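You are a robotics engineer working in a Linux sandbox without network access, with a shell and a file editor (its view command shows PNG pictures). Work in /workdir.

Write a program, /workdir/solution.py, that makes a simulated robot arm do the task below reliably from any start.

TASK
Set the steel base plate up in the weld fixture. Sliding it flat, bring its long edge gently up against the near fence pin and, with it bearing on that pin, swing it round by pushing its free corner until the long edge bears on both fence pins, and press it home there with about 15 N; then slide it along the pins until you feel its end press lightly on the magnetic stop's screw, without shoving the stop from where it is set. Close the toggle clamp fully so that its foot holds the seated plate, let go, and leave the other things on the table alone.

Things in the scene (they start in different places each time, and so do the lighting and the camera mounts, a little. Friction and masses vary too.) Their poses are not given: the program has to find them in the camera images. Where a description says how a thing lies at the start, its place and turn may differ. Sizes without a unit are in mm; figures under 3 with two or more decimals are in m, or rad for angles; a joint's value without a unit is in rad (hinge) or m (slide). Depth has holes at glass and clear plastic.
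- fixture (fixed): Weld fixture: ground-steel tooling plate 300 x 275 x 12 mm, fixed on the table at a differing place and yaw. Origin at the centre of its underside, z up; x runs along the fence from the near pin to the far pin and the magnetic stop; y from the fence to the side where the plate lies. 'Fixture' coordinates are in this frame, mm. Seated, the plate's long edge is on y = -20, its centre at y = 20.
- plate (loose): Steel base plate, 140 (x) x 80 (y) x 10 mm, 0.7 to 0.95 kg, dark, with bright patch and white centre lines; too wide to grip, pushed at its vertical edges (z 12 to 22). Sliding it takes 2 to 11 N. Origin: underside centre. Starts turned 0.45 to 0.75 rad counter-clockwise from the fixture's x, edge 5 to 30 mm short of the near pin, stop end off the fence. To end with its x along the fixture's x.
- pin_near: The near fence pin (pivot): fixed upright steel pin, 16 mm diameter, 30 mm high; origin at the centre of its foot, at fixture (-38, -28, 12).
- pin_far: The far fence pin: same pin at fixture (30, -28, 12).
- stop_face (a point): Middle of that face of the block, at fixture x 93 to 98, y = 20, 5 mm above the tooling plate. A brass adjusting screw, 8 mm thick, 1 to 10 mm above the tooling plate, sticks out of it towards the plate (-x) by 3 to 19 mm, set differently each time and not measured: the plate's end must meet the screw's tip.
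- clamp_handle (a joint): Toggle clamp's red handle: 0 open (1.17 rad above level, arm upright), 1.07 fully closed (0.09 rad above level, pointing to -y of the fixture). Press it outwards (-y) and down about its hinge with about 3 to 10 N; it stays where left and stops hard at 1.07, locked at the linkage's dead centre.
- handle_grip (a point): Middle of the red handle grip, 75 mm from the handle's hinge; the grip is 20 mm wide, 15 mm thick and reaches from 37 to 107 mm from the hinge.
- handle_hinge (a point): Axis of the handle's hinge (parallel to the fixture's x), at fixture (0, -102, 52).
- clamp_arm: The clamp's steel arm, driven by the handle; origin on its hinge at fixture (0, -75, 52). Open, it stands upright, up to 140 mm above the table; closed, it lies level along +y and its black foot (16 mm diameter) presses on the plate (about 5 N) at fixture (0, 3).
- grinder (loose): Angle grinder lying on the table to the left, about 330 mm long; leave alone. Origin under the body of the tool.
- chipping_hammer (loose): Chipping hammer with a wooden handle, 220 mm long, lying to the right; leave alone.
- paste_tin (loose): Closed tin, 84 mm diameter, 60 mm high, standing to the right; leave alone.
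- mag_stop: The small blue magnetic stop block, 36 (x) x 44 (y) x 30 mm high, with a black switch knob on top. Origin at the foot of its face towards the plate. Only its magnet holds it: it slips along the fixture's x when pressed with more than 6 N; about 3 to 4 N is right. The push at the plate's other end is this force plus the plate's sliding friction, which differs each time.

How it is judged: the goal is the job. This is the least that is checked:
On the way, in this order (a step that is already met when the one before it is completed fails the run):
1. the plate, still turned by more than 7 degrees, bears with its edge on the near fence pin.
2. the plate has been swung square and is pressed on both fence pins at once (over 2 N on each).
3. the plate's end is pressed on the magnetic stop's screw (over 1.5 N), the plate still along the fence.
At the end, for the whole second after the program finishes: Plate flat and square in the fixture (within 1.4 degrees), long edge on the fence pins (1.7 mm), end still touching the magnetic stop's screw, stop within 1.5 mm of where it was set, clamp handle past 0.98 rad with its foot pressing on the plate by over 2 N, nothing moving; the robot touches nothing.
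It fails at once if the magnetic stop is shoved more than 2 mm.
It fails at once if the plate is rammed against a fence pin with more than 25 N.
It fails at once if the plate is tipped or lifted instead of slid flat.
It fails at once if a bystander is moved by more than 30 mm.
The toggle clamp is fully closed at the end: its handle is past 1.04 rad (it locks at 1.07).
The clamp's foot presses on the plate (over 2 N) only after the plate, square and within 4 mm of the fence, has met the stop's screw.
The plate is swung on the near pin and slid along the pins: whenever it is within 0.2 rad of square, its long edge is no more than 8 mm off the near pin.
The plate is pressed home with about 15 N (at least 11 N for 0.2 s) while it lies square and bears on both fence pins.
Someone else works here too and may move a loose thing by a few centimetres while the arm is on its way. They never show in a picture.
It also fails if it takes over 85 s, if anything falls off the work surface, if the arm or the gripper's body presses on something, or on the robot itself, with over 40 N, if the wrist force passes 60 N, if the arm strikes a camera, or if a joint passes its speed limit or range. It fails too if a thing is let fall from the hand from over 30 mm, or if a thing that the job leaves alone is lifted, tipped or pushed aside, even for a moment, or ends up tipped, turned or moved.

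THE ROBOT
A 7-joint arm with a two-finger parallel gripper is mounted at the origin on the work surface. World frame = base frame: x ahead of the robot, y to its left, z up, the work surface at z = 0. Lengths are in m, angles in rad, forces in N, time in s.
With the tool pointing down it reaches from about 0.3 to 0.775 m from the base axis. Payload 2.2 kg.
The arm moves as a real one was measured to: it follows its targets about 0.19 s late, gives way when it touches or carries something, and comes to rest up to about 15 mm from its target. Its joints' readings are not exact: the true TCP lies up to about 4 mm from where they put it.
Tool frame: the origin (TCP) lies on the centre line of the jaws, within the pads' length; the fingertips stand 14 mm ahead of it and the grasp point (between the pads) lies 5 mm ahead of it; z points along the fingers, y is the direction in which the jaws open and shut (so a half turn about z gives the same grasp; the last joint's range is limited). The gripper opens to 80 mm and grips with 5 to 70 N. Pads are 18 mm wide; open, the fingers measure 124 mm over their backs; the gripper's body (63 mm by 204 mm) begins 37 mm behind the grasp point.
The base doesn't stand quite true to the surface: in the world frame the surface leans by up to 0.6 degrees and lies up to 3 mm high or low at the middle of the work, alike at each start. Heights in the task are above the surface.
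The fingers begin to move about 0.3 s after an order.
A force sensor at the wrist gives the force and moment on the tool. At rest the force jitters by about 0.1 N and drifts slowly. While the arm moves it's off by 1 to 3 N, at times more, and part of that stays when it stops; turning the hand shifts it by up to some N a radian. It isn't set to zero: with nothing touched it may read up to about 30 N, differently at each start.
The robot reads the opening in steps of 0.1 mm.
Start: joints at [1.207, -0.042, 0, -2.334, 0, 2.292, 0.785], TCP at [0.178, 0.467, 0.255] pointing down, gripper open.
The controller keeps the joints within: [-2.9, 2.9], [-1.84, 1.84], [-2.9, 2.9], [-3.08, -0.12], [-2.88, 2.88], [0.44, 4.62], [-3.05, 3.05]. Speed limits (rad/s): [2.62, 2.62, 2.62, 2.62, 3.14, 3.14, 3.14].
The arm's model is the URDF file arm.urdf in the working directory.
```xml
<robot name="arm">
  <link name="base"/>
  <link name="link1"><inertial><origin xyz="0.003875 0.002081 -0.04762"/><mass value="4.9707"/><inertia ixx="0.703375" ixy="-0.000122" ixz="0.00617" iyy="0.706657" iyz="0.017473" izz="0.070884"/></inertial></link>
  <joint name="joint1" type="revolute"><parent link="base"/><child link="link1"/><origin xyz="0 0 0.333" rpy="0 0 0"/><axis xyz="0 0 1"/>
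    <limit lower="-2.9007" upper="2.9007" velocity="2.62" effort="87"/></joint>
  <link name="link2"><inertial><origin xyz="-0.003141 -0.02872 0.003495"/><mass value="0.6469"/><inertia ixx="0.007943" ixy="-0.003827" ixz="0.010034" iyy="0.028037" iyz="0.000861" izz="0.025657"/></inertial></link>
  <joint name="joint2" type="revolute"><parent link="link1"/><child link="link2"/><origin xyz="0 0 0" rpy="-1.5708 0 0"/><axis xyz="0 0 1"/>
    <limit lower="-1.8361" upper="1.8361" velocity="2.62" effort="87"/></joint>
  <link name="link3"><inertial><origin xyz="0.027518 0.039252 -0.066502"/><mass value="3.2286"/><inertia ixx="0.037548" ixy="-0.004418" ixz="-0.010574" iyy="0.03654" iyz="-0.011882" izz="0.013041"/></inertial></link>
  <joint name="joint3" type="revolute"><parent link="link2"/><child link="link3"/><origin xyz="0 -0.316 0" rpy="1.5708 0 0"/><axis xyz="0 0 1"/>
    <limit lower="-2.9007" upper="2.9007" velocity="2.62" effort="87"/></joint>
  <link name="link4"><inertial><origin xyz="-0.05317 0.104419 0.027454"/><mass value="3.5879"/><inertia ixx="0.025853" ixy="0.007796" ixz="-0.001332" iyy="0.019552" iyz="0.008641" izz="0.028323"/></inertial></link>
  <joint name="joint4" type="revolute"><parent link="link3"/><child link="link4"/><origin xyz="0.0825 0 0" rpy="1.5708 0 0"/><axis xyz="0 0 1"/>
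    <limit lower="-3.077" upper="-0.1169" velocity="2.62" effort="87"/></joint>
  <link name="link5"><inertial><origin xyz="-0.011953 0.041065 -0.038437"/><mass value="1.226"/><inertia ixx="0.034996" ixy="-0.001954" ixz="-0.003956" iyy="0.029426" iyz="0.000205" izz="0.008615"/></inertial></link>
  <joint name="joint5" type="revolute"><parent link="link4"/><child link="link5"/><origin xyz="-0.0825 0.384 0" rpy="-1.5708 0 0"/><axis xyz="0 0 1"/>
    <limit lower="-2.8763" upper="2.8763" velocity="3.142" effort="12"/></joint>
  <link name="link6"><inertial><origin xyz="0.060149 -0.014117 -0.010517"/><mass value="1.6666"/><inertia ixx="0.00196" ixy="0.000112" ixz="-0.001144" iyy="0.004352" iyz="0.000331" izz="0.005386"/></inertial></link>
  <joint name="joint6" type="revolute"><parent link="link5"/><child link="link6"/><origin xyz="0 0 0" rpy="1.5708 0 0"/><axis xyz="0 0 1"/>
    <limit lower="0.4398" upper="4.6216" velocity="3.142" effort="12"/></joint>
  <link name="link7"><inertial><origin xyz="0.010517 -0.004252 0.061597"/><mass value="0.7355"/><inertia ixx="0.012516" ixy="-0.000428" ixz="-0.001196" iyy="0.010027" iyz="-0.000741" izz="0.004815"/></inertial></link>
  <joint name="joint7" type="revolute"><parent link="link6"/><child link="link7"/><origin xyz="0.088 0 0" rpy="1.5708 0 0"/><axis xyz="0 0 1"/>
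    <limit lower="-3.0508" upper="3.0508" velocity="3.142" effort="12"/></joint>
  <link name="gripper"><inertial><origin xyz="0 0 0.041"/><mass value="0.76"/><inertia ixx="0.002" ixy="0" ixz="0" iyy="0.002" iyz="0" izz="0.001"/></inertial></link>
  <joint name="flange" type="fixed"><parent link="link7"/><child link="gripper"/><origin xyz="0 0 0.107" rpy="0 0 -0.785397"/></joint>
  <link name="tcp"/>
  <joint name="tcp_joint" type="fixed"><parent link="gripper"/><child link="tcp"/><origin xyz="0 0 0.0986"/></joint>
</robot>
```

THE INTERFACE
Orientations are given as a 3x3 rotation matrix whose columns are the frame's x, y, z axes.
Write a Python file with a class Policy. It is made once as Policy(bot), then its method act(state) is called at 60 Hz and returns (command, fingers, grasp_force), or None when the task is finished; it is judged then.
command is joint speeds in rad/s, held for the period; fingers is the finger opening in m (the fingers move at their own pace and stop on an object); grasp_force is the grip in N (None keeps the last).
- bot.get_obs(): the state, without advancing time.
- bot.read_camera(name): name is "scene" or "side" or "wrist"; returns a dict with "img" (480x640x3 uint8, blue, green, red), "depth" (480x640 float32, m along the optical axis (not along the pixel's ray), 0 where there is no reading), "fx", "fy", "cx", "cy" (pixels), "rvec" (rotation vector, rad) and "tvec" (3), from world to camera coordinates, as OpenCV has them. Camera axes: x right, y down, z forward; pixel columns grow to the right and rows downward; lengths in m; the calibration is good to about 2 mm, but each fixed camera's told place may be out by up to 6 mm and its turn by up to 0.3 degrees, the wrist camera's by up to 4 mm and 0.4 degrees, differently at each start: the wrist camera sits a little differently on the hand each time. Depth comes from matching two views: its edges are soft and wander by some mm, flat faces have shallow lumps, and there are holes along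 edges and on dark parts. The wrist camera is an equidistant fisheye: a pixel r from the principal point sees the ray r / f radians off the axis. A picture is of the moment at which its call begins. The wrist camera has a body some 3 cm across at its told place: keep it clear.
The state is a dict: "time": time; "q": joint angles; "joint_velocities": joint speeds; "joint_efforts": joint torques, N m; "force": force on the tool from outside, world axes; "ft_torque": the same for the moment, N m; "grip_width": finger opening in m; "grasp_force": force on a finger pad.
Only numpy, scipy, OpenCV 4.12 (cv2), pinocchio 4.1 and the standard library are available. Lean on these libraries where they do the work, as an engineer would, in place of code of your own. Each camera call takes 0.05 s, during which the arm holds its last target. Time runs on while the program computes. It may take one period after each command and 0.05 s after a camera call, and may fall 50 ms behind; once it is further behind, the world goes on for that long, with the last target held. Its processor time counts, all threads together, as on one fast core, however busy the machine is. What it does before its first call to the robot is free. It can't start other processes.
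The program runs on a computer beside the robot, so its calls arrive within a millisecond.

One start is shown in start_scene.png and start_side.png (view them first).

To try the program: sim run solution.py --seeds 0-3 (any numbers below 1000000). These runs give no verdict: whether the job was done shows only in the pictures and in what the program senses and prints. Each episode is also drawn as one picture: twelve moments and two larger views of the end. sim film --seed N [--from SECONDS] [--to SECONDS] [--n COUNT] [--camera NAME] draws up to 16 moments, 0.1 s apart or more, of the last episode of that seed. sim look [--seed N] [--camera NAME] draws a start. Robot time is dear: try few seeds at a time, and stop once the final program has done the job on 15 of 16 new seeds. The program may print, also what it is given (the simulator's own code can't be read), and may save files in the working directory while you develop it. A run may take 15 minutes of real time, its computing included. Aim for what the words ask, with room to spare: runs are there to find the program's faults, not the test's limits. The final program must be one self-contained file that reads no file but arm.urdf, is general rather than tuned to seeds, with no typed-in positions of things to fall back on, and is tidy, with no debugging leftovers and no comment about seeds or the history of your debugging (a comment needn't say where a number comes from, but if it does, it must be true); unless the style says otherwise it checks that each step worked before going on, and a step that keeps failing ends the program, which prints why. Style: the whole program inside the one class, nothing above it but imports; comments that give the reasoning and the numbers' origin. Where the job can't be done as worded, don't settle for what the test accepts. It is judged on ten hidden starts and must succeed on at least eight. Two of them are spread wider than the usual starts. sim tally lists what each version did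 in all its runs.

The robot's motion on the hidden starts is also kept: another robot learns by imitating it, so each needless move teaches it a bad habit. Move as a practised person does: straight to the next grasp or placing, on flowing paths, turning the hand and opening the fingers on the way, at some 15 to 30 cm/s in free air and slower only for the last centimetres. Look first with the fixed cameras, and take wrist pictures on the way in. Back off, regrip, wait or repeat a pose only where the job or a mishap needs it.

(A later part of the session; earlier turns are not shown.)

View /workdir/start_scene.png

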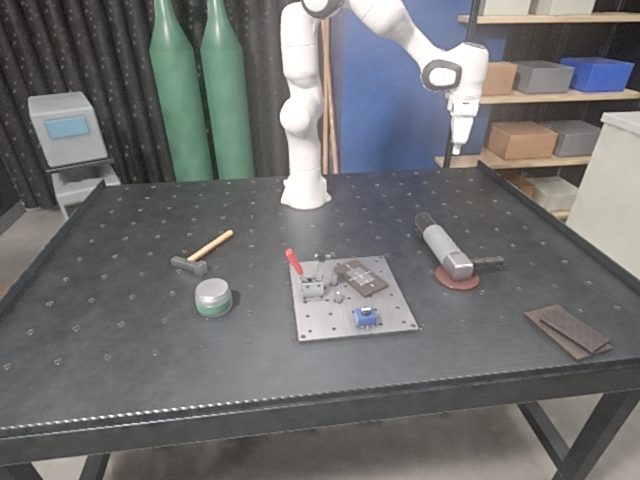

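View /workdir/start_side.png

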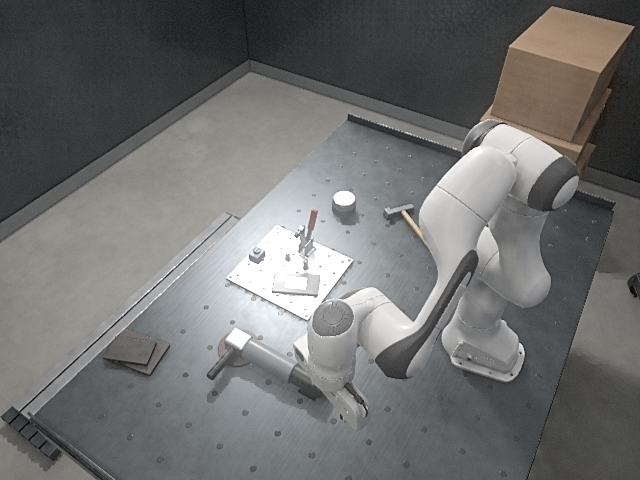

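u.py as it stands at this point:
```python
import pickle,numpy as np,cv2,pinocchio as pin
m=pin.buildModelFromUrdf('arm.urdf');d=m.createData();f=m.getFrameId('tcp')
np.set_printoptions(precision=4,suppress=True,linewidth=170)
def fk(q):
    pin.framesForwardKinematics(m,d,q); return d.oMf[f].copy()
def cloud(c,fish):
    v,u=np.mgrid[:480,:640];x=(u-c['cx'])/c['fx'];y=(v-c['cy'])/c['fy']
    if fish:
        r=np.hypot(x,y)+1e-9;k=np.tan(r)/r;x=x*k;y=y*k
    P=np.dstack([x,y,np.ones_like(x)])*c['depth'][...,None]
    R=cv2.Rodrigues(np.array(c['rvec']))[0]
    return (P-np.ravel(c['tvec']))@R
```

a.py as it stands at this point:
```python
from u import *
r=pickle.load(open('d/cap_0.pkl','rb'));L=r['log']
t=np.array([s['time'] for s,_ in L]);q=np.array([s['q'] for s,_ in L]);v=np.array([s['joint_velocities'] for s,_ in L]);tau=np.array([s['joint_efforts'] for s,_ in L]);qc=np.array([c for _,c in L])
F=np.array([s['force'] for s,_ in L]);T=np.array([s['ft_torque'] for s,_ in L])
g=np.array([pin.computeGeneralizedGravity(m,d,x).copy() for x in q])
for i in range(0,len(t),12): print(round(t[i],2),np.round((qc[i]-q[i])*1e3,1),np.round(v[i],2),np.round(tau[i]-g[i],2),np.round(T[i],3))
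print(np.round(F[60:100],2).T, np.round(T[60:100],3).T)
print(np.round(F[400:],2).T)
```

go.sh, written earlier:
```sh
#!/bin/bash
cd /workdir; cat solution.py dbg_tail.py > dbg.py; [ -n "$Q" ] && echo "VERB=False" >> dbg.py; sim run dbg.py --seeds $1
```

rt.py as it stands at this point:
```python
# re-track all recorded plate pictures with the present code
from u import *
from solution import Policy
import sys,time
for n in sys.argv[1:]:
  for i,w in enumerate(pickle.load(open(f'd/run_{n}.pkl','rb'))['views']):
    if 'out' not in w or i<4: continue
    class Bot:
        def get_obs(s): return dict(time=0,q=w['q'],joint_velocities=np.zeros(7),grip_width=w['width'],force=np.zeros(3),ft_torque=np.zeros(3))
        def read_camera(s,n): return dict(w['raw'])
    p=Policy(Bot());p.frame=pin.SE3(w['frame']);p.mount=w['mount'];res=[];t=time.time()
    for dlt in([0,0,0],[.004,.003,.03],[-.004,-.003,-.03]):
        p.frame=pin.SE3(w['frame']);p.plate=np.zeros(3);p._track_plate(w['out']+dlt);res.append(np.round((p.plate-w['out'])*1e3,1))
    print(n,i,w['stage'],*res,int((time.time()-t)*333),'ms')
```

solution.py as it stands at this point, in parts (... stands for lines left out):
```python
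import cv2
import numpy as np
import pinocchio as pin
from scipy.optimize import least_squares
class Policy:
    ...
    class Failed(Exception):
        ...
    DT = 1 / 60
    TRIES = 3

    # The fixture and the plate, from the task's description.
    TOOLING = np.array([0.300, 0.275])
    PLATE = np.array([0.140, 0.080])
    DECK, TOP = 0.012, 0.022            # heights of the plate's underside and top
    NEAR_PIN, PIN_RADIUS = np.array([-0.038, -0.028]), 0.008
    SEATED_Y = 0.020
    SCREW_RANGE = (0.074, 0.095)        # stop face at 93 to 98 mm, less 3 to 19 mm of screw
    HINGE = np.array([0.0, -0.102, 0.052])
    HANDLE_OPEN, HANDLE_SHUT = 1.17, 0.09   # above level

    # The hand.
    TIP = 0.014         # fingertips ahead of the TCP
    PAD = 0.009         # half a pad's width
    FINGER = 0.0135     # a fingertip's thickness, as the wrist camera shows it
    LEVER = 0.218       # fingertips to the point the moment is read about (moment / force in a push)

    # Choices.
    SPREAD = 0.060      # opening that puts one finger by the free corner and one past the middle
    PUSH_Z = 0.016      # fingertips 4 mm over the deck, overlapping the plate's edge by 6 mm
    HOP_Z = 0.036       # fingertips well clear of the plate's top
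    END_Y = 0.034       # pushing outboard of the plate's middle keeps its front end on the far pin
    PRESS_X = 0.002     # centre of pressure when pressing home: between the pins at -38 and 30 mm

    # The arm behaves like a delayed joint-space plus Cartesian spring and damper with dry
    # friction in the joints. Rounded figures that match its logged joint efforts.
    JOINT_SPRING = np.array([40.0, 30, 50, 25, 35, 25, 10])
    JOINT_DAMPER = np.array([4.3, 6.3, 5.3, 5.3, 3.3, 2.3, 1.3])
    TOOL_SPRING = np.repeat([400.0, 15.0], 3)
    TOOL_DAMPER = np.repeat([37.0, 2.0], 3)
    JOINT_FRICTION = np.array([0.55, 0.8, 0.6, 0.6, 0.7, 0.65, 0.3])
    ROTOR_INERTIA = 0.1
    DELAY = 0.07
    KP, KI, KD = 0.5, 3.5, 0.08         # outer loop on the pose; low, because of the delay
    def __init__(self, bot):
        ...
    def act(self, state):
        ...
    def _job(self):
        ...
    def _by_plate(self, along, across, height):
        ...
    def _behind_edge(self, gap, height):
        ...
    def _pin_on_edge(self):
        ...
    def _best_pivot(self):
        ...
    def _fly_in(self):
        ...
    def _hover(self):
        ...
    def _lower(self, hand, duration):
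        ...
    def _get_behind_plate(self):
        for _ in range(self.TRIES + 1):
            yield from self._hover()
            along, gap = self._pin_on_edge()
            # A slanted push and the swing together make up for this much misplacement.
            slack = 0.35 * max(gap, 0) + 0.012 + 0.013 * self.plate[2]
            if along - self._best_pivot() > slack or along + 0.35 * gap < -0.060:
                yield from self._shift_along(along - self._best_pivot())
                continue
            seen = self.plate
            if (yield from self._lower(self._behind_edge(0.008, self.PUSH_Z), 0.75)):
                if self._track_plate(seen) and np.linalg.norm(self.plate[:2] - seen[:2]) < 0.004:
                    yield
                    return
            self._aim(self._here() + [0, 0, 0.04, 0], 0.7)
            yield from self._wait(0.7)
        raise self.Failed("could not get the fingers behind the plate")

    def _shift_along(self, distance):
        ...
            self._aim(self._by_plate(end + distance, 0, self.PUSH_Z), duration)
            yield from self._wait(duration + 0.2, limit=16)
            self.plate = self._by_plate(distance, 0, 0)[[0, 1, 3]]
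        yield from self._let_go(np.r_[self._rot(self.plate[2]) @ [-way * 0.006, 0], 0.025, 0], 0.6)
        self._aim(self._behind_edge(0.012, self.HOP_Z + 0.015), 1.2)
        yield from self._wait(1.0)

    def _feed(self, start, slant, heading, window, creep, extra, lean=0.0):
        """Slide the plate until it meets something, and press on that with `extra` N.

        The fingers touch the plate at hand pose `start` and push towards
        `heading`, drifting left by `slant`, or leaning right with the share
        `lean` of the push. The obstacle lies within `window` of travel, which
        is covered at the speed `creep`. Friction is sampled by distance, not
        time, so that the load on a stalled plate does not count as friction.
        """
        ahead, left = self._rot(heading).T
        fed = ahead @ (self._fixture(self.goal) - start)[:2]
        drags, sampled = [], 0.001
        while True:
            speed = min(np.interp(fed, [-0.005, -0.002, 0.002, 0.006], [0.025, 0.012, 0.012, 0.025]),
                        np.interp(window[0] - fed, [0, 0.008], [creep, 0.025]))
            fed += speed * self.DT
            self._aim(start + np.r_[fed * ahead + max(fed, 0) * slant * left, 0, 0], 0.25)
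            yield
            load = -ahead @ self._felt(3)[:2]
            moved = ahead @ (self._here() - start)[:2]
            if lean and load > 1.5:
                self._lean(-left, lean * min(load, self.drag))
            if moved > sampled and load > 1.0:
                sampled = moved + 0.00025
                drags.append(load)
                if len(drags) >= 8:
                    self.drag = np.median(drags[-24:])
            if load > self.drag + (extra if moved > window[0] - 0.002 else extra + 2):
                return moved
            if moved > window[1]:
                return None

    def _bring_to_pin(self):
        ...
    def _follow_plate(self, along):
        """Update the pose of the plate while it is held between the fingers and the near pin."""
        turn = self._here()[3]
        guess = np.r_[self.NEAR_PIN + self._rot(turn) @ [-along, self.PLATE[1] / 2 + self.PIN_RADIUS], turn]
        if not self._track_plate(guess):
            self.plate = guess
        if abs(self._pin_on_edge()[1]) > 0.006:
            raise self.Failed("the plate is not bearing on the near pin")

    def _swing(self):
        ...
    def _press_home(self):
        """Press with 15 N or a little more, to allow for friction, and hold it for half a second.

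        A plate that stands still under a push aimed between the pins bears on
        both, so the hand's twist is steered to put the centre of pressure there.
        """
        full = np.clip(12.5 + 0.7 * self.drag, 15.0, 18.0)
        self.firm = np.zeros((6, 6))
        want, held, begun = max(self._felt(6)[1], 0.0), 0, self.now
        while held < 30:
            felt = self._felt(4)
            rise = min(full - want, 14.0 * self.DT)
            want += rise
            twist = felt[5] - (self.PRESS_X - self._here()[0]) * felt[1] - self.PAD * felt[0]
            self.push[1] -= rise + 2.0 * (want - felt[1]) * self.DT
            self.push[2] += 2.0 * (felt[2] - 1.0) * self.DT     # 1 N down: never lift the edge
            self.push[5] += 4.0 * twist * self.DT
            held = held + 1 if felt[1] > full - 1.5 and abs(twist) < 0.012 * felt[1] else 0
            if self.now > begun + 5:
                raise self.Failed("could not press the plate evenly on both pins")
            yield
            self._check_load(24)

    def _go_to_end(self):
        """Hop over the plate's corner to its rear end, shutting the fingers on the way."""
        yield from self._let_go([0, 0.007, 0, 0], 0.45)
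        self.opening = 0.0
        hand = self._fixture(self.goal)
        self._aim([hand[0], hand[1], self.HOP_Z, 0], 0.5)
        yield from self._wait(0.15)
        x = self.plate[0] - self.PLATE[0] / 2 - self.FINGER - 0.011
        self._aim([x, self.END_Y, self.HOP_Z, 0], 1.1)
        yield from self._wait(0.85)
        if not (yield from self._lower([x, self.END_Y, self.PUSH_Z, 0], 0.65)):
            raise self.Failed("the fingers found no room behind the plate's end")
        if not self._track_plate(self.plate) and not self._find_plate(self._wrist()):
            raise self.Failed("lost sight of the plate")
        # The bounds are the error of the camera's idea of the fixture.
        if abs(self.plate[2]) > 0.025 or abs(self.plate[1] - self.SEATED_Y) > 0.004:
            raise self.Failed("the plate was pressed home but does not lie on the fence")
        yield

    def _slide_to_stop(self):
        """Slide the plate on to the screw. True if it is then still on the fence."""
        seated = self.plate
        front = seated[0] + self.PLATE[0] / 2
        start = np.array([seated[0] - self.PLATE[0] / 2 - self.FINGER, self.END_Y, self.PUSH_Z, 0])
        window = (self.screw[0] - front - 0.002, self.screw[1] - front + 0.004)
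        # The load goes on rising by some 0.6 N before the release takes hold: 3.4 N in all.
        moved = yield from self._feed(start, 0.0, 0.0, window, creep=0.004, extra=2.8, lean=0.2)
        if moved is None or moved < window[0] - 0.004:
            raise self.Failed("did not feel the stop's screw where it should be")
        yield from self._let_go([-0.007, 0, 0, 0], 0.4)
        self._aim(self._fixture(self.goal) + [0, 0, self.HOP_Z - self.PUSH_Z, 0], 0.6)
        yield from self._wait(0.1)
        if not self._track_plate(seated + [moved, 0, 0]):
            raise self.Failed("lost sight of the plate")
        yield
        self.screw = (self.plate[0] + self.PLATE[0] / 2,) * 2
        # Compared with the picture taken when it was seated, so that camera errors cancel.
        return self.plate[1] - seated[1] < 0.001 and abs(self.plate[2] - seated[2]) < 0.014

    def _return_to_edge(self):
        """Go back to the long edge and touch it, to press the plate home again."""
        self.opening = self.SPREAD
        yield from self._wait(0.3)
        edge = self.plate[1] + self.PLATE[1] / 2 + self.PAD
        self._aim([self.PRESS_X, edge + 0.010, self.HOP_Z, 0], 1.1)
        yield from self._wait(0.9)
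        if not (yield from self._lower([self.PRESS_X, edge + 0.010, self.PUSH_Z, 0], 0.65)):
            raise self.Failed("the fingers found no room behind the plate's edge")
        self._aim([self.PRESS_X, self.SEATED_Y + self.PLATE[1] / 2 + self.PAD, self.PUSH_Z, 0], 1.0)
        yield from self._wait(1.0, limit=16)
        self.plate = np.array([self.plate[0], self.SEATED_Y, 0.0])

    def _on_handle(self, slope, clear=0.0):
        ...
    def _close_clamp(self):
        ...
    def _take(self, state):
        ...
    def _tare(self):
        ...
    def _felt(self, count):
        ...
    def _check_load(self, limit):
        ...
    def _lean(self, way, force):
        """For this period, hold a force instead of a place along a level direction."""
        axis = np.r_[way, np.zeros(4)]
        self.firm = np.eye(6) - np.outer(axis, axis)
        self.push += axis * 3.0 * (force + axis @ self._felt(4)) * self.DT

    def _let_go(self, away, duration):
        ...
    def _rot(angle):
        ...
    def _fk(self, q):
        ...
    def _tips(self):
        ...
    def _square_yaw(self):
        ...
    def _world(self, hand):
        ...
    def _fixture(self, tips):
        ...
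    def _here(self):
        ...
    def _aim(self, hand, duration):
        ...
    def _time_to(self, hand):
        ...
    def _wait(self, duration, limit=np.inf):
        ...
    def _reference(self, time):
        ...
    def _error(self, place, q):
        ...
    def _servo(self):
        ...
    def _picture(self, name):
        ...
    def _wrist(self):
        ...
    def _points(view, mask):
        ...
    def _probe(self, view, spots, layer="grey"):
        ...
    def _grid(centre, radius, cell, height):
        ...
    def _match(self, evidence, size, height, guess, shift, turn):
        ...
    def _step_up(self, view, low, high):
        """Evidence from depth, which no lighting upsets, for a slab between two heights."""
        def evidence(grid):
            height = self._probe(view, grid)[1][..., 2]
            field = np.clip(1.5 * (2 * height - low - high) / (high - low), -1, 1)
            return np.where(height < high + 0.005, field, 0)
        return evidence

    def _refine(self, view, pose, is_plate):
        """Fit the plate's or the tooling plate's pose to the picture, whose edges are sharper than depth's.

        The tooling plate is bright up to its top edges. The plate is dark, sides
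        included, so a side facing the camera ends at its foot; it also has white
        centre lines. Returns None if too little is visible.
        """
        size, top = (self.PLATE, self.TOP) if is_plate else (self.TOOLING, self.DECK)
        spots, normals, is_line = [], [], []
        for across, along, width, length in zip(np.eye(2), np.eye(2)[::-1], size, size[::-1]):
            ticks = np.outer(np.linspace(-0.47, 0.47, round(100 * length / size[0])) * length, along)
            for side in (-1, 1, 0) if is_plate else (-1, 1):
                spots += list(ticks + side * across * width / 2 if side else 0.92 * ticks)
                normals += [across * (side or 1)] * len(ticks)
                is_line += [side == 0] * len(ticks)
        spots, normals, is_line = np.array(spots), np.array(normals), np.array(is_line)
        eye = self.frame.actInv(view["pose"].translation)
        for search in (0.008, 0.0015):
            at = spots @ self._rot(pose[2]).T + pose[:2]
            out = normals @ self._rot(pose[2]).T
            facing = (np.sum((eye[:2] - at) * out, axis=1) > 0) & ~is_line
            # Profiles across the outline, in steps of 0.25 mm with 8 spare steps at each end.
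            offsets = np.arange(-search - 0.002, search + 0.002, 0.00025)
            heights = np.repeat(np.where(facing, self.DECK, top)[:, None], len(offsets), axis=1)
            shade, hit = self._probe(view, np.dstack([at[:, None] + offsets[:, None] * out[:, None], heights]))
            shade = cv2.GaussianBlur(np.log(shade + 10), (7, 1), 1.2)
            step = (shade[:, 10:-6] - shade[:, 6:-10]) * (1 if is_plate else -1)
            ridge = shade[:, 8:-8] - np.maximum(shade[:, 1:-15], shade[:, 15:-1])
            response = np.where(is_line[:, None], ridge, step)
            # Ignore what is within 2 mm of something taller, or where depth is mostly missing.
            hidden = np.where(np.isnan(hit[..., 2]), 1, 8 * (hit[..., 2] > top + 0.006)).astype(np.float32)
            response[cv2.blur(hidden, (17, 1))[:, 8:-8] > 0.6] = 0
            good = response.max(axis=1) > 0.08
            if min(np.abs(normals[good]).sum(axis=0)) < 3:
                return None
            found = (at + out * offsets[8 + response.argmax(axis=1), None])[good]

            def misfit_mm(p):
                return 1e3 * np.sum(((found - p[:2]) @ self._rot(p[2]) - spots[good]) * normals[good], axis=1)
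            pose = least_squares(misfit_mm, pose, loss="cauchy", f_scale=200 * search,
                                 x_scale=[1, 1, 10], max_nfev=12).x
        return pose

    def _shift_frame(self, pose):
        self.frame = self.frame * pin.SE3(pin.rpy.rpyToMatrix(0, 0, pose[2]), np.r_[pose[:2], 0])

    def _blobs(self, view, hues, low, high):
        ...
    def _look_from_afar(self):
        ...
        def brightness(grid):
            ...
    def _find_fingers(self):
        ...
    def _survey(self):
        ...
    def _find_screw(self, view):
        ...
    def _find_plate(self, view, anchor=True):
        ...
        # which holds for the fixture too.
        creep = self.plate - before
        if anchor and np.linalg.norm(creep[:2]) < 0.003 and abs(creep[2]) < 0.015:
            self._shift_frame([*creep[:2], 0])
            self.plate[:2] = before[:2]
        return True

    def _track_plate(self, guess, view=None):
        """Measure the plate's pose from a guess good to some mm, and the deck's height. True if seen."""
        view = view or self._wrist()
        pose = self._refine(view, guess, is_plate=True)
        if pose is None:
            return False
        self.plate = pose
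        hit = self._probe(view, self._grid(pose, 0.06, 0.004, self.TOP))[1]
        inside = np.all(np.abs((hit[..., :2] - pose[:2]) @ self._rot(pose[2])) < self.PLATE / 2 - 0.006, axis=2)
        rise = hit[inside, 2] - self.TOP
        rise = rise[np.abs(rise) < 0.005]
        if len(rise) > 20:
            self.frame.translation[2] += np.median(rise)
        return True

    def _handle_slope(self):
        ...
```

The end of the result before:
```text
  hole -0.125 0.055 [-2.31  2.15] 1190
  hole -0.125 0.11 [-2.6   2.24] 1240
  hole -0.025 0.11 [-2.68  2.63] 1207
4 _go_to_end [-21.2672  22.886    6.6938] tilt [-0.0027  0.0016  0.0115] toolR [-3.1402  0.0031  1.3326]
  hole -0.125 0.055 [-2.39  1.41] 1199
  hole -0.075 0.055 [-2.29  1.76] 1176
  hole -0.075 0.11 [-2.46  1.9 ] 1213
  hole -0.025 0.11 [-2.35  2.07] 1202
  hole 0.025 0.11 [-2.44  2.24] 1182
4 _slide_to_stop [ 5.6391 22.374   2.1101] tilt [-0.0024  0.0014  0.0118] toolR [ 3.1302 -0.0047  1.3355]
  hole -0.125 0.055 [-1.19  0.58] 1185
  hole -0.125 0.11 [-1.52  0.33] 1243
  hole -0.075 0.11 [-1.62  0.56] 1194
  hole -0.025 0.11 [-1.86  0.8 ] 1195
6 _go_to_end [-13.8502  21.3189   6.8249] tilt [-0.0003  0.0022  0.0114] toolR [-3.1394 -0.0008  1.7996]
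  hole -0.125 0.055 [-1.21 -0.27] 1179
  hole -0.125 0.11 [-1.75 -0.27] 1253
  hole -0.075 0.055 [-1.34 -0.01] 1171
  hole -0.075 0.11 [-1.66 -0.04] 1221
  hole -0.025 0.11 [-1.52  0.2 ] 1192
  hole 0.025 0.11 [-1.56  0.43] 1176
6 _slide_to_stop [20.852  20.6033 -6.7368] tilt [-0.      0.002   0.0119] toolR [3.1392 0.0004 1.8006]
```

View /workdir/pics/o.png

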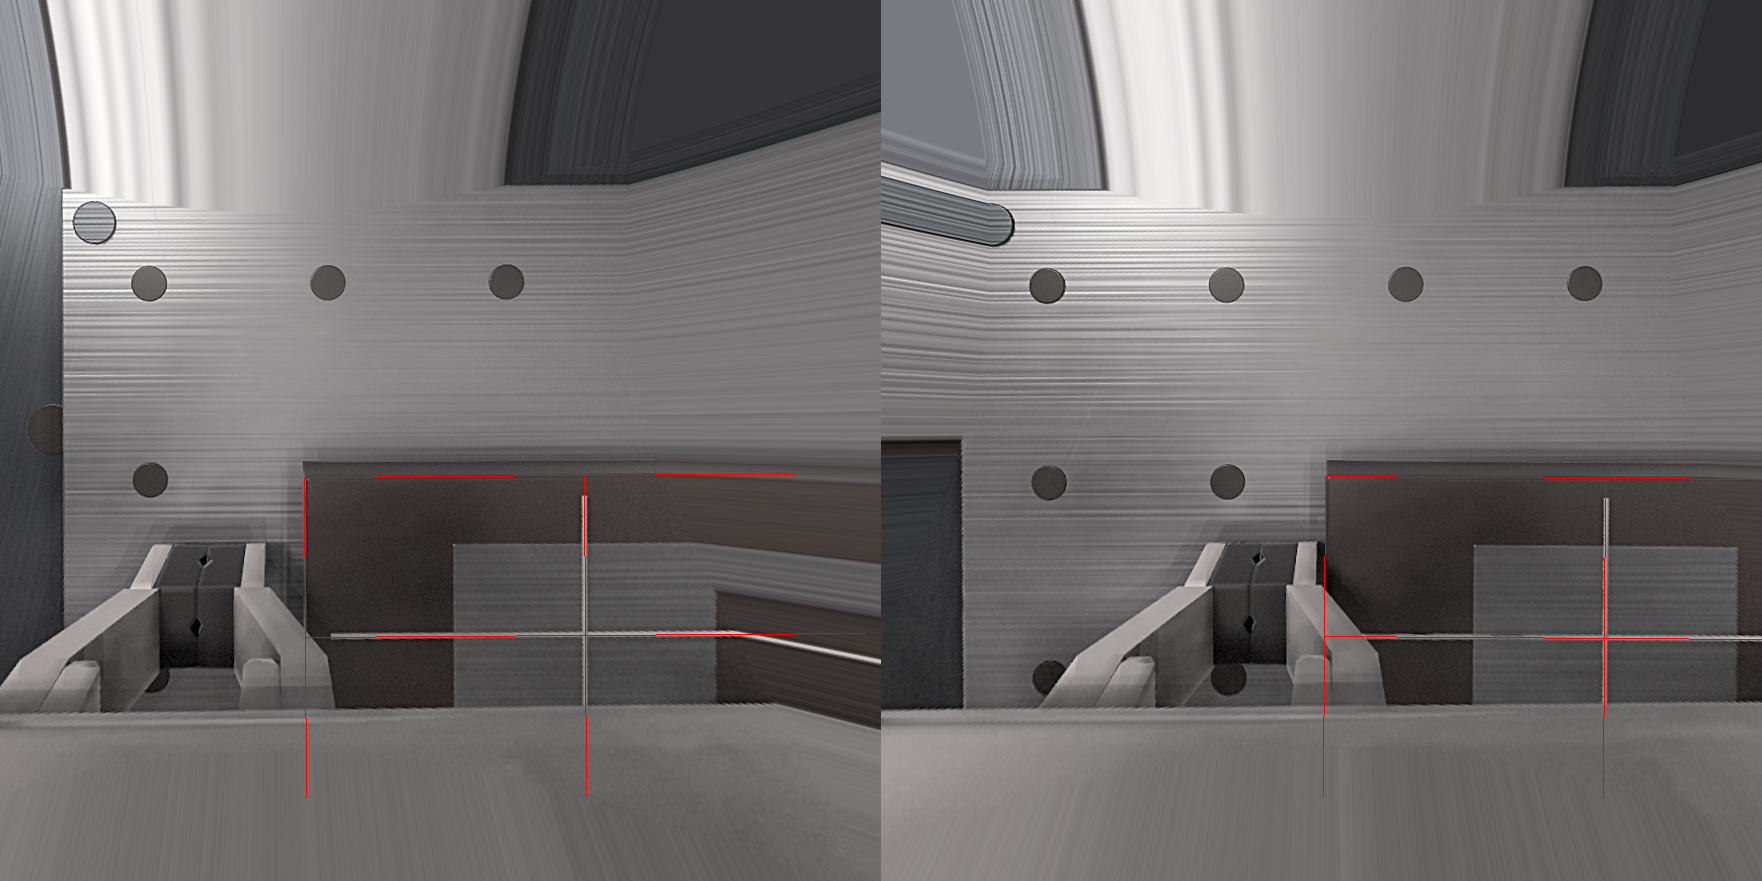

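```bash
cd /workdir; cat > cop.py <<'E'
from u import *
import sys
for n in sys.argv[2:]:
  L=[l for l in pickle.load(open(f'd/run_{n}.pkl','rb'))['log'] if l['stage'] in sys.argv[1].split(',')]
  for i in range(0,len(L)-12,12):
    F=np.mean([l['felt'] for l in L[i:i+12]],0);h=L[i+6]['here'];l=L[i+6]
    if l['stage']=='_slide_to_stop':
        if F[0]<-1:print(n,'%.2f'%l['t'],np.round(h*1e3,1),np.round(F[:3],2),'ry %.1f'%((.0135*F[1]-F[5])/F[0]*1e3),'drag %.1f'%l['drag'])
    else:
        c,s=np.cos(h[3]),np.sin(h[3]);T=c*F[0]+s*F[1];N=-s*F[0]+c*F[1]
        if N>1:print(n,l['stage'],'%.2f'%l['t'],np.round(h*1e3,1),'N %.1f T %.1f Z %.1f cop %.0f drag %.1f'%(N,T,F[2],(F[5]-.009*T)/N*1e3,l['drag']))
E
python3 cop.py _slide_to_stop 4 6; python3 cop.py _bring_to_pin,_swing,_press_home 6
```

```text
6 _bring_to_pin 4.97 [-69.   92.3  16.  579. ] N 2.3 T -0.6 Z 1.6 cop -41 drag 11.0
6 _bring_to_pin 5.17 [-68.9  92.1  15.9 578. ] N 4.9 T -1.6 Z 2.7 cop -31 drag 11.0
6 _bring_to_pin 5.37 [-67.3  90.8  15.9 578.2] N 6.0 T -2.2 Z 2.2 cop -21 drag 11.0
6 _bring_to_pin 5.57 [-61.5  86.   15.8 578. ] N 5.6 T -2.4 Z 2.4 cop -19 drag 5.8
6 _bring_to_pin 5.77 [-57.1  82.5  15.8 577.4] N 5.6 T -2.6 Z 2.2 cop -19 drag 5.6
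6 _bring_to_pin 5.97 [-54.4  80.5  15.9 576.9] N 5.6 T -2.8 Z 2.4 cop -20 drag 5.6
6 _bring_to_pin 6.17 [-52.8  79.4  15.9 576.3] N 5.6 T -2.9 Z 2.5 cop -21 drag 5.6
6 _swing 6.42 [-52.   78.8  15.9 576.2] N 7.3 T -3.0 Z 3.0 cop -23 drag 5.6
6 _swing 6.62 [-51.3  78.8  15.8 568. ] N 7.2 T -2.9 Z 2.8 cop -10 drag 5.6
6 _swing 6.82 [-47.9  79.   15.8 533.3] N 6.4 T -2.9 Z 2.3 cop -5 drag 5.6
6 _swing 7.02 [-42.6  79.2  16.  480. ] N 5.8 T -2.8 Z 2.7 cop -5 drag 5.6
6 _swing 7.27 [-35.7  78.9  16.  409.3] N 5.6 T -2.0 Z 1.5 cop 4 drag 5.6
6 _swing 7.47 [-29.6  78.2  15.9 345.9] N 5.2 T -1.5 Z 1.9 cop 10 drag 5.6
6 _swing 7.67 [-24.4  77.4  15.9 286. ] N 3.2 T -1.7 Z 1.3 cop 25 drag 5.6
6 _swing 7.92 [-19.1  75.5  15.9 216.2] N 3.4 T -1.2 Z 1.0 cop 24 drag 5.6
6 _swing 8.12 [-14.3  73.4  15.9 150.6] N 4.0 T -0.5 Z 0.4 cop 22 drag 5.6
6 _swing 8.32 [-10.4  71.7  15.9  93.3] N 4.5 T 0.2 Z -0.1 cop 20 drag 5.6
6 _swing 8.52 [-7.8 70.3 15.9 52.4] N 4.5 T 0.5 Z -0.5 cop 21 drag 5.6
6 _swing 8.72 [-6.1 69.4 16.  25.1] N 4.8 T 0.8 Z -0.7 cop 21 drag 5.6
6 _press_home 8.92 [-4.9 68.7 16.   7.1] N 5.6 T 1.0 Z -0.6 cop 15 drag 5.6
6 _press_home 9.12 [-4.8 68.3 16.   4.2] N 8.2 T 2.2 Z -1.1 cop 6 drag 5.6
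6 _press_home 9.32 [-4.8 68.1 16.   4. ] N 11.1 T 3.7 Z -1.8 cop 1 drag 5.6
6 _press_home 9.52 [-4.8 68.  16.   3.7] N 14.1 T 3.9 Z -1.2 cop -0 drag 5.6
6 _press_home 9.72 [-4.8 67.8 16.   3.4] N 16.7 T 3.9 Z -0.2 cop -0 drag 5.6
6 _press_home 9.92 [-4.8 67.8 15.9  3.4] N 17.0 T 3.8 Z 0.3 cop -0 drag 5.6
Traceback (most recent call last):
  File "/workdir/cop.py", line 8, in <module>
    if F[0]<-1:print(n,'%.2f'%l['t'],np.round(h*1e3,1),np.round(F[:3],2),'ry %.1f'%((.0135*F[1]-F[5])/F[0]*1e3),'drag %.1f'%l['drag'])
                                                                                                                            ~^^^^^^^^
KeyError: 'drag'
```

```bash
cd /workdir; sed -i "s/l\['drag'\]/l.get('drag',0)/g" cop.py; python3 cop.py _slide_to_stop 4 6
```

```text
4 13.62 [-104.8   30.7   15.4    3.7] [-2.71 -0.03  1.52] ry 5.1 drag 0.0
4 13.82 [-104.7   30.7   15.4    4.6] [-5.53 -0.07  2.29] ry 2.3 drag 0.0
4 14.02 [-100.8   31.2   15.4    4.2] [-5.38  0.41  2.31] ry -0.6 drag 0.0
4 14.22 [-94.5  31.1  15.4   3. ] [-5.18  0.58  1.73] ry 0.7 drag 0.0
4 14.42 [-89.1  30.9  15.3   2.2] [-5.11  0.63  1.45] ry 2.1 drag 0.0
4 14.62 [-85.1  30.8  15.3   1.5] [-5.04  0.63  1.13] ry 3.6 drag 0.0
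4 14.82 [-82.7  30.8  15.3   0.6] [-4.95  0.62  0.86] ry 2.9 drag 0.0
4 15.02 [-81.2  30.8  15.3  -0.2] [-4.83  0.58  0.59] ry 4.4 drag 0.0
4 15.22 [-80.3  30.8  15.3  -0.7] [-4.69  0.59  0.3 ] ry 3.9 drag 0.0
4 15.42 [-79.6  30.8  15.3  -1.2] [-4.52  0.59 -0.09] ry 4.3 drag 0.0
4 15.62 [-78.8  30.8  15.3  -1. ] [-4.37  0.64 -0.45] ry 3.6 drag 0.0
4 15.82 [-78.   30.7  15.3  -0.5] [-4.56  0.69 -0.41] ry 3.3 drag 0.0
4 16.02 [-78.   30.7  15.4  -0.1] [-5.18  0.7  -0.44] ry 3.3 drag 0.0
4 16.22 [-77.9  30.7  15.4   0.2] [-5.97  0.72 -0.3 ] ry 3.1 drag 0.0
4 16.42 [-77.9  30.7  15.5   0.4] [-6.99  0.7   0.06] ry 2.6 drag 0.0
4 16.62 [-77.8  30.7  15.5   0.5] [-7.77  0.58  0.36] ry 2.5 drag 0.0
4 16.82 [-78.1  30.7  15.3   0.6] [-3.41  0.59  0.07] ry 3.6 drag 0.0
6 12.77 [-97.7  33.   15.6   1.4] [-1.41 -0.26  0.82] ry 11.6 drag 5.6
6 12.97 [-97.6  33.   15.6   0.5] [-3.36 -0.4   1.36] ry 10.3 drag 5.6
6 13.17 [-97.2  33.1  15.8  -1.2] [-6.6   0.27  2.69] ry 8.8 drag 5.6
6 13.37 [-92.9  33.8  15.8  -1.5] [-6.97  0.98  1.92] ry 5.8 drag 5.6
6 13.57 [-84.8  34.   15.7  -1.1] [-6.71  1.12  1.88] ry 3.8 drag 6.8
6 13.77 [-77.8  34.   15.7  -0.8] [-6.69  1.19  1.36] ry 3.2 drag 6.7
6 13.97 [-71.9  33.9  15.7  -0.6] [-6.59  1.23  1.57] ry 3.4 drag 6.7
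6 14.17 [-67.8  33.8  15.7   0. ] [-6.51  1.33  1.84] ry 2.3 drag 6.6
6 14.37 [-65.8  33.7  15.7   0.8] [-6.54  1.45  1.32] ry 3.3 drag 6.5
6 14.57 [-64.7  33.6  15.7   1.1] [-6.4   1.5   0.66] ry 3.1 drag 6.5
6 14.77 [-63.9  33.5  15.7   1.4] [-6.19  1.43  0.49] ry 2.9 drag 6.5
6 14.97 [-63.   33.5  15.7   1.7] [-6.29  1.28  0.67] ry 3.7 drag 6.5
6 15.17 [-62.8  33.5  15.7   1.9] [-6.87  1.06  0.58] ry 3.5 drag 6.5
6 15.37 [-62.8  33.5  15.8   1.1] [-7.61  1.25  0.74] ry 3.7 drag 6.5
6 15.57 [-62.7  33.5  15.8   0.3] [-8.57  1.34  0.98] ry 4.0 drag 6.5
6 15.77 [-62.7  33.5  15.8  -0.3] [-9.55  1.24  1.26] ry 4.6 drag 6.5
6 15.97 [-63.2  33.5  15.6  -0.5] [-2.27  0.14  0.58] ry 4.4 drag 6.5
```

```bash
cd /workdir; python3 - <<'E'
s=open('solution.py').read()
def rep(a,b):
    global s
    assert a in s,a
    s=s.replace(a,b)
rep('''    END_Y = 0.034       # pushing outboard of the plate's middle keeps its front end on the far pin
    PRESS_X = 0.002     # centre of pressure when pressing home: between the pins at -38 and 30 mm
''','''    OUTBOARD = 0.010    # the end is pushed this far off the plate's centre line, away from the fence
''')
rep('''    SEATED_Y = 0.020
''','''    MID_FENCE = -0.004                  # x halfway between the pins
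    SEATED_Y = 0.020
''')
s=s.replace("self.PRESS_X","self.MID_FENCE")
rep("extra, lean=0.0):","extra, lean=None):")
rep('''        `heading`, drifting left by `slant`, or leaning right with the share
        `lean` of the push. The obstacle lies within `window` of travel, which
        is covered at the speed `creep`. Friction is sampled by distance, not
        time, so that the load on a stalled plate does not count as friction.
''','''        `heading`, drifting left by `slant`, or leaning right with the share
        lean(travel) of the push. The obstacle lies within `window` of travel,
        which is covered at the speed `creep`. Friction is sampled by distance,
        not time, so that the load on a stalled plate does not count as friction.
        Returns the travel, or None if nothing was met.
''')
rep("self._lean(-left, lean * min(load, self.drag))","self._lean(-left, lean(moved) * load)")
rep('''        self._aim([x, self.END_Y, self.HOP_Z, 0], 1.1)''','''        y = self.SEATED_Y + self.OUTBOARD
        self._aim([x, y, self.HOP_Z, 0], 1.1)''')
rep("self._lower([x, self.END_Y,","self._lower([x, y,")
rep('''        front = seated[0] + self.PLATE[0] / 2
        start = np.array([seated[0] - self.PLATE[0] / 2 - self.FINGER, self.END_Y, self.PUSH_Z, 0])
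''','''        rear, front = seated[0] - self.PLATE[0] / 2, seated[0] + self.PLATE[0] / 2
        start = np.array([rear - self.FINGER, seated[1] + self.OUTBOARD, self.PUSH_Z, 0])
''')
rep('''        # The load goes on''','''
        def lean(travel):
            # Aimed at the centre line halfway between the pins, the push loads both alike.
            return self.OUTBOARD / (self.MID_FENCE - rear - travel)
        # The load goes on''')
rep("lean=0.2)","lean=lean)")
rep("self._let_go([-0.007, 0, 0, 0], 0.4)","self._let_go([-0.007, 0, 0.002, 0], 0.4)")
rep("< 0.001 and abs(self.plate[2] - seated[2]) < 0.014","< 0.0012 and abs(self.plate[2] - seated[2]) < 0.016")
rep('''        self.push += axis * 3.0 * (force + axis @ self._felt(4)) * self.DT
''','''        felt = self._felt(4)
        self.push += axis * 4.5 * (force + axis @ felt) * self.DT
        self.push[2] += 4.5 * min(felt[2], 0.0) * self.DT       # never let the pads lift the plate
''')
rep('''            self.push[2] += 2.0 * (felt[2] - 1.0) * self.DT     # 1 N down: never lift the edge
            self.push[5] += 4.0 *''','''            self.push[0] += 4.0 * felt[0] * self.DT             # nothing along the fence
            self.push[2] += 4.0 * (felt[2] - 1.0) * self.DT     # 1 N down, so as not to lift the edge
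            self.push[5] += 5.0 *''')
rep("if self._track_plate(seen) and","if self._track_plate(seen, keep_turn=True) and")
rep("if not self._track_plate(guess):","if not self._track_plate(guess, keep_turn=True):")
rep('''    def _track_plate(self, guess, view=None):
        """Measure the plate's pose from a guess good to some mm, and the deck's height. True if seen."""
''','''    def _track_plate(self, guess, view=None, keep_turn=False):
        """Measure the plate's pose from a guess good to some mm, and the deck's height. True if seen.

        Between the spread fingers only a short, shadowed piece of edge shows,
        too little to tell the turn by; keep_turn then keeps the guessed one.
        """
''')
rep("self._refine(view, guess, is_plate=True)","self._refine(view, guess, is_plate=True, keep_turn=keep_turn)")
rep("def _refine(self, view, pose, is_plate):","def _refine(self, view, pose, is_plate, keep_turn=False):")
rep('''            def misfit_mm(p):
                return 1e3 * np.sum(((found - p[:2]) @ self._rot(p[2]) - spots[good]) * normals[good], axis=1)
            pose = least_squares(misfit_mm, pose, loss="cauchy", f_scale=200 * search,
                                 x_scale=[1, 1, 10], max_nfev=12).x
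''','''            def misfit_mm(step):
                p = pose + step * scale
                return 1e3 * np.sum(((found - p[:2]) @ self._rot(p[2]) - spots[good]) * normals[good], axis=1)
            pose = pose + scale * least_squares(misfit_mm, np.zeros(3), loss="cauchy", f_scale=200 * search, max_nfev=15).x
''')
rep('''        for search in (0.008, 0.0015):''','''        scale = np.array([0.002, 0.002, 0.0 if keep_turn else 0.02])    # a typical error of the guess
        for search in (0.008, 0.0015):''')
open('solution.py','w').write(s)
E
sed -i "s/p._track_plate(w\['out'\]+dlt)/kt=w['stage'] in('_swing','_bring_to_pin');p._track_plate(w['out']+np.array(dlt)*[1,1,.2 if kt else 1],keep_turn=kt)/" rt.py; python3 rt.py 4 6; ./go.sh 2-4
```

```text
4 4 _reach_plate [-0.   0.   0.6] [-0.   0.   0.8] [-0.   0.   0.6] 19 ms
4 5 _reach_plate [ 0.  -0.   0.2] [ 0.  -0.   0.3] [ 0.  -0.  -0.1] 15 ms
4 6 _reach_plate [-0.2 -0.1 -5.7] [-0.1 -0.  -0.4] [ -0.7  -0.1 -21. ] 17 ms
4 7 _bring_to_pin [-0. -0.  0.] [0.2 0.1 6. ] [-0.2 -0.1 -6. ] 19 ms
4 8 _swing [-0.   0.1  0. ] [0.1 0.1 6. ] [-0.2 -0.  -6. ] 20 ms
4 9 _swing [0.1 0.  0. ] [0.2 0.1 6. ] [-0.1 -0.  -6. ] 21 ms
4 10 _swing [-0. -0.  0.] [ 0.2 -0.   6. ] [-0.2  0.  -6. ] 20 ms
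4 11 _swing [-0.1 -0.   0. ] [ 0.1 -0.   6. ] [-0.2 -0.  -6. ] 19 ms
4 12 _swing [ 0. -0.  0.] [ 0.2 -0.   6. ] [-0.2  0.1 -6. ] 20 ms
4 13 _swing [-0. -0.  0.] [ 0.2 -0.1  6. ] [-0.2  0.  -6. ] 19 ms
4 14 _swing [-0.  0.  0.] [ 0.1 -0.1  6. ] [-0.1 -0.  -6. ] 20 ms
4 15 _press_home [-0.  -0.   0.6] [-0.  -0.  -0.5] [-0.1  0.  -0.7] 15 ms
4 16 _go_to_end [ 0.   0.  -0.3] [ 0.   0.  -0.4] [-0.   0.  -0.8] 15 ms
4 17 _slide_to_stop [ 0.  -0.  -0.4] [ 0.  -0.  -0.2] [ 0.   0.  -0.4] 14 ms
6 4 _get_behind_plate [-0.  -0.   0.2] [ 0.  -0.   0.7] [ 0. -0.  0.] 16 ms
6 5 _get_behind_plate [-0.  -0.  -0.7] [-0.  -0.   0.1] [-0.  -0.  -0.7] 14 ms
6 6 _get_behind_plate [-0.1 -0.  -1.4] [-0.1 -0.  -1.7] [-0.2 -0.  -4.5] 15 ms
6 7 _bring_to_pin [0.1 0.  0. ] [0.2 0.1 6. ] [-0.1 -0.  -6. ] 18 ms
6 8 _swing [-0.  -0.1  0. ] [0.2 0.  6. ] [-0.2 -0.  -6. ] 18 ms
6 9 _swing [-0. -0.  0.] [ 0.2 -0.   6. ] [-0.2 -0.  -6. ] 17 ms
6 10 _go_to_end [-0.   0.1  0.5] [ 0.  -0.  -0.1] [ 0.  -0.  -0.1] 14 ms
6 11 _slide_to_stop [0.  0.  0.4] [ 0.  -0.  -0.6] [-0.  -0.  -0.5] 14 ms
seed 2: ran (21.25 s)
  peaks (forces smoothed over 0.04 s; joint_speed as a share of its limit): {'wrist_N': 16.64, 'joint_speed': 0.3}
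  printed:
    0.15 _fly_in [-454.3  371.2  239.7 -148.1] drag 11.0 [74. 95.]
       2.07 plate True [-45.8  48.  466.4] pin [-27.2  23.4] hand [-102.9  141.5  225.7    0.5] z0 2.8 F [-0.2 -0.2 -6.2]
    2.72 _get_behind_plate [-65.8 111.  118.2 270.6] drag 11.0 [80.5 85.5]
       2.72 plate True [-48.3  50.3 468.9] pin [-26.2  26.5] hand [-65.8 111.  118.7 270.6] z0 2.3 F [-0.4 -0.1 -6.9]
       3.08 plate True [-49.1  50.4 468. ] pin [-25.4  27. ] hand [-68.5 107.1  58.8 414.9] z0 2.4 F [-0.4 -0.3 -6.1]
       3.90 plate True [-48.9  50.3 468. ] pin [-25.6  26.8] hand [-66.6 104.4  16.  468.8] z0 2.4 F [0.  0.  0.1]
    3.97 _bring_to_pin [-66.7 104.5  15.9 468.9] drag 11.0 [80.5 85.5]
       5.97 plate True [-30.9  31.9 466.3] pin [-33.3   2.3] hand [-45.4  79.8  15.9 466.3] z0 2.2 F [-3.5  3.9 -1.2]
    5.97 _swing [-45.4  79.8  15.9 466.3] drag 4.3 [80.5 85.5]
       6.68 plate True [-26.4  30.2 369.1] pin [-31.8   2.1] hand [-35.9  79.5  15.8 369.1] z0 2.1 F [-3.3  2.7 -0.9]
    8.07 _press_home [-5.  70.9 15.4 19.7] drag 4.3 [80.5 85.5]
    9.43 _go_to_end [-4.  69.6 15.2  4.4] drag 4.3 [80.5 85.5]
       11.33 plate True [-12.3  22.4   6.3] pin [-26.    2.2] hand [-109.2   30.3   16.3   -1. ] z0 2.3 F [ 0.1  0.  -0.1]
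    11.40 _slide_to_stop [-109.1   30.4   15.7   -1. ] drag 4.3 [80.5 85.5]
       14.23 plate True [ 7.6 22.5 -4.9] pin [-45.3   2.7] hand [-78.9  33.3  15.8  -2. ] z0 2.1 F [0.3 0.  0.2]
    14.30 _close_clamp [-81.5  32.8  16.2  -2.3] drag 6.1 [77.6 77.6]
       handle slope 0.097
    saved 7 mount [-3.5  0.2  1.2] frame [0.544 0.003 0.002] [-0.009 -0.018 -0.202]
seed 3: ran (32.13 s)
  peaks (forces smoothed over 0.04 s; joint_speed as a share of its limit): {'wrist_N': 15.89, 'joint_speed': 0.37}
  printed:
    0.15 _fly_in [-335.9  460.6  239.7 -406.9] drag 11.0 [74. 95.]
       1.93 plate True [-51.   45.8 496.2] pin [-23.7  23. ] hand [-102.2  147.3  224.9  -18.7] z0 3.3 F [ 0.4 -0.3  0.5]
    2.58 _get_behind_plate [-73.2 105.6 117.8 293.6] drag 11.0 [89.5 94.5]
       2.58 plate True [-51.6  47.6 499.4] pin [-24.3  24.9] hand [-73.2 105.6 118.6 293.6] z0 2.5 F [ 0.1 -0.2  0.1]
       2.95 plate True [-51.2  46.2 501.1] pin [-24.1  23.4] hand [-73.8 102.2  59.3 442.5] z0 2.4 F [ 0.1 -0.2 -1.2]
       3.77 plate True [-52.6  48.8 501.1] pin [-24.1  26.4] hand [-71.1  98.9  16.2 502. ] z0 2.2 F [-0. -0.  0.]
    3.83 _bring_to_pin [-71.1  99.   16.1 502. ] drag 11.0 [89.5 94.5]
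       6.02 plate True [-34.6  31.7 500.1] pin [-31.6   2.8] hand [-48.2  76.8  15.9 500.1] z0 2.0 F [-2.8  2.8  0.4]
    6.02 _swing [-48.2  76.8  15.9 500.1] drag 2.9 [89.5 94.5]
       6.73 plate True [-29.2  29.5 402.3] pin [-30.6   1.5] hand [-38.   77.3  15.9 402.3] z0 1.9 F [-2.3  2.2  0.1]
       7.45 plate True [-19.9  23.6 186.9] pin [-27.4  -0.7] hand [-18.6  73.9  15.8 186.9] z0 2.0 F [-1.2  2.5 -0.1]
    8.22 _press_home [-4.7 69.  15.8 19.1] drag 2.9 [89.5 94.5]
    9.57 _go_to_end [-3.4 67.6 15.7  2.4] drag 2.9 [89.5 94.5]
       11.48 plate True [-14.6  21.3   8. ] pin [-23.8   1.1] hand [-109.8   30.3   16.8   -0.8] z0 1.5 F [ 0.  -0.  -0.2]
    11.55 _slide_to_stop [-109.6   30.3   16.2   -0.8] drag 2.9 [89.5 94.5]
       15.87 plate True [20.7 20.5 -9.3] pin [-58.3   1. ] hand [-66.   31.3  16.    0.6] z0 1.5 F [0.3 0.  0.2]
    15.93 _return_to_edge [-68.7  31.2  16.4   0.6] drag 3.0 [90.7 90.7]
    18.78 _press_home [-2.8 69.6 15.9 -0.5] drag 3.0 [90.7 90.7]
    20.53 _go_to_end [-3.5 67.6 15.7 -0.2] drag 3.0 [90.7 90.7]
       22.43 plate True [20.6 20.4  4.4] pin [-58.8   0.1] hand [-74.8  30.2  16.4  -0.9] z0 1.5 F [ 0.  -0.  -0.2]
    22.50 _slide_to_stop [-74.6  30.3  15.9  -0.9] drag 3.0 [90.7 90.7]
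       25.07 plate True [20.8 20.3  4.5] pin [-59.   0.] hand [-66.6  30.6  16.4  -1. ] z0 1.4 F [0.3 0.  0.5]
    25.13 _close_clamp [-69.1  30.5  16.8  -1. ] drag 3.0 [90.8 90.8]
       handle slope 0.097
    saved 9 mount [-0.   0.5 -1.3] frame [0.531 0.019 0.001] [-0.015 -0.01   0.047]
seed 4: ran (27.98 s, 0.07 s of it while the program computed)
  peaks (forces smoothed over 0.04 s; joint_speed as a share of its limit): {'wrist_N': 31.07, 'joint_speed': 0.29}
  printed:
    0.15 _fly_in [-473.9  269.6  239.7 -133.8] drag 11.0 [74. 95.]
       1.92 plate True [-45.7  45.4 503.3] pin [-28.6  20. ] hand [-125.4  128.8  225.4   -8.1] z0 3.4 F [-0.4 -0.3 -1.1]
    2.57 _get_behind_plate [-74.4 105.4 117.7 293.4] drag 11.0 [84.5 89.5]
       2.57 plate True [-47.   46.2 503.3] pin [-27.9  21.4] hand [-74.3 105.4 118.5 293.4] z0 2.7 F [-0.6 -0.2 -1.5]
       2.93 plate True [-46.3  45.6 503.3] pin [-28.3  20.5] hand [-68.3 102.2  59.2 442.3] z0 2.6 F [-0.6 -0.3 -1.3]
       3.75 plate True [-47.3  47.7 503.3] pin [-28.4  22.8] hand [-65.8  98.7  16.2 503.7] z0 2.4 F [-0.  -0.   0.1]
    3.82 _bring_to_pin [-65.9  98.9  16.2 503.9] drag 11.0 [84.5 89.5]
       5.85 plate True [-31.6  33.6 502.5] pin [-35.3   2.9] hand [-45.9  78.6  16.2 502.5] z0 2.2 F [-2.5  2.7  0.3]
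    5.85 _swing [-45.9  78.6  16.2 502.5] drag 2.8 [84.5 89.5]
       6.57 plate True [-26.7  31.5 404.3] pin [-33.8   2.3] hand [-36.6  78.4  16.  404.3] z0 2.2 F [-2.1  2.   0.5]
       7.28 plate True [-18.7  27.1 188.3] pin [-29.2   2.5] hand [-18.4  74.2  16.1 188.3] z0 2.0 F [-1.1  2.5  0.3]
    8.07 _press_home [-5.2 69.  16.1 18.1] drag 2.8 [84.5 89.5]
    9.45 _go_to_end [-3.6 67.5 15.8 -1.1] drag 2.8 [84.5 89.5]
       11.35 plate True [-13.7  21.2   5.2] pin [-24.6   1.1] hand [-109.1   29.8   16.8   -0.7] z0 1.9 F [ 0.   0.  -0.2]
    11.42 _slide_to_stop [-108.9   29.9   16.2   -0.7] drag 2.8 [84.5 89.5]
       14.95 plate True [14.1 20.9 -2.9] pin [-52.   1.] hand [-72.7  32.3  15.6  -0.3] z0 1.8 F [0.3 0.  0. ]
    15.02 _close_clamp [-75.3  32.1  16.   -0.5] drag 2.8 [84.1 84.1]
       handle slope 0.140
       handle slope 0.142
       handle slope 0.143
    Stopped: the clamp does not close fully
    saved 8 mount [ 0.2 -0.3  3.6] frame [0.591 0.091 0.002] [-0.01  -0.015 -0.201]
seed 2 drawn, picture: /workdir/pics/film_10_2.png
seed 3 drawn, picture: /workdir/pics/film_10_3.png
seed 4 drawn, picture: /workdir/pics/film_10_4.png
3 run
```

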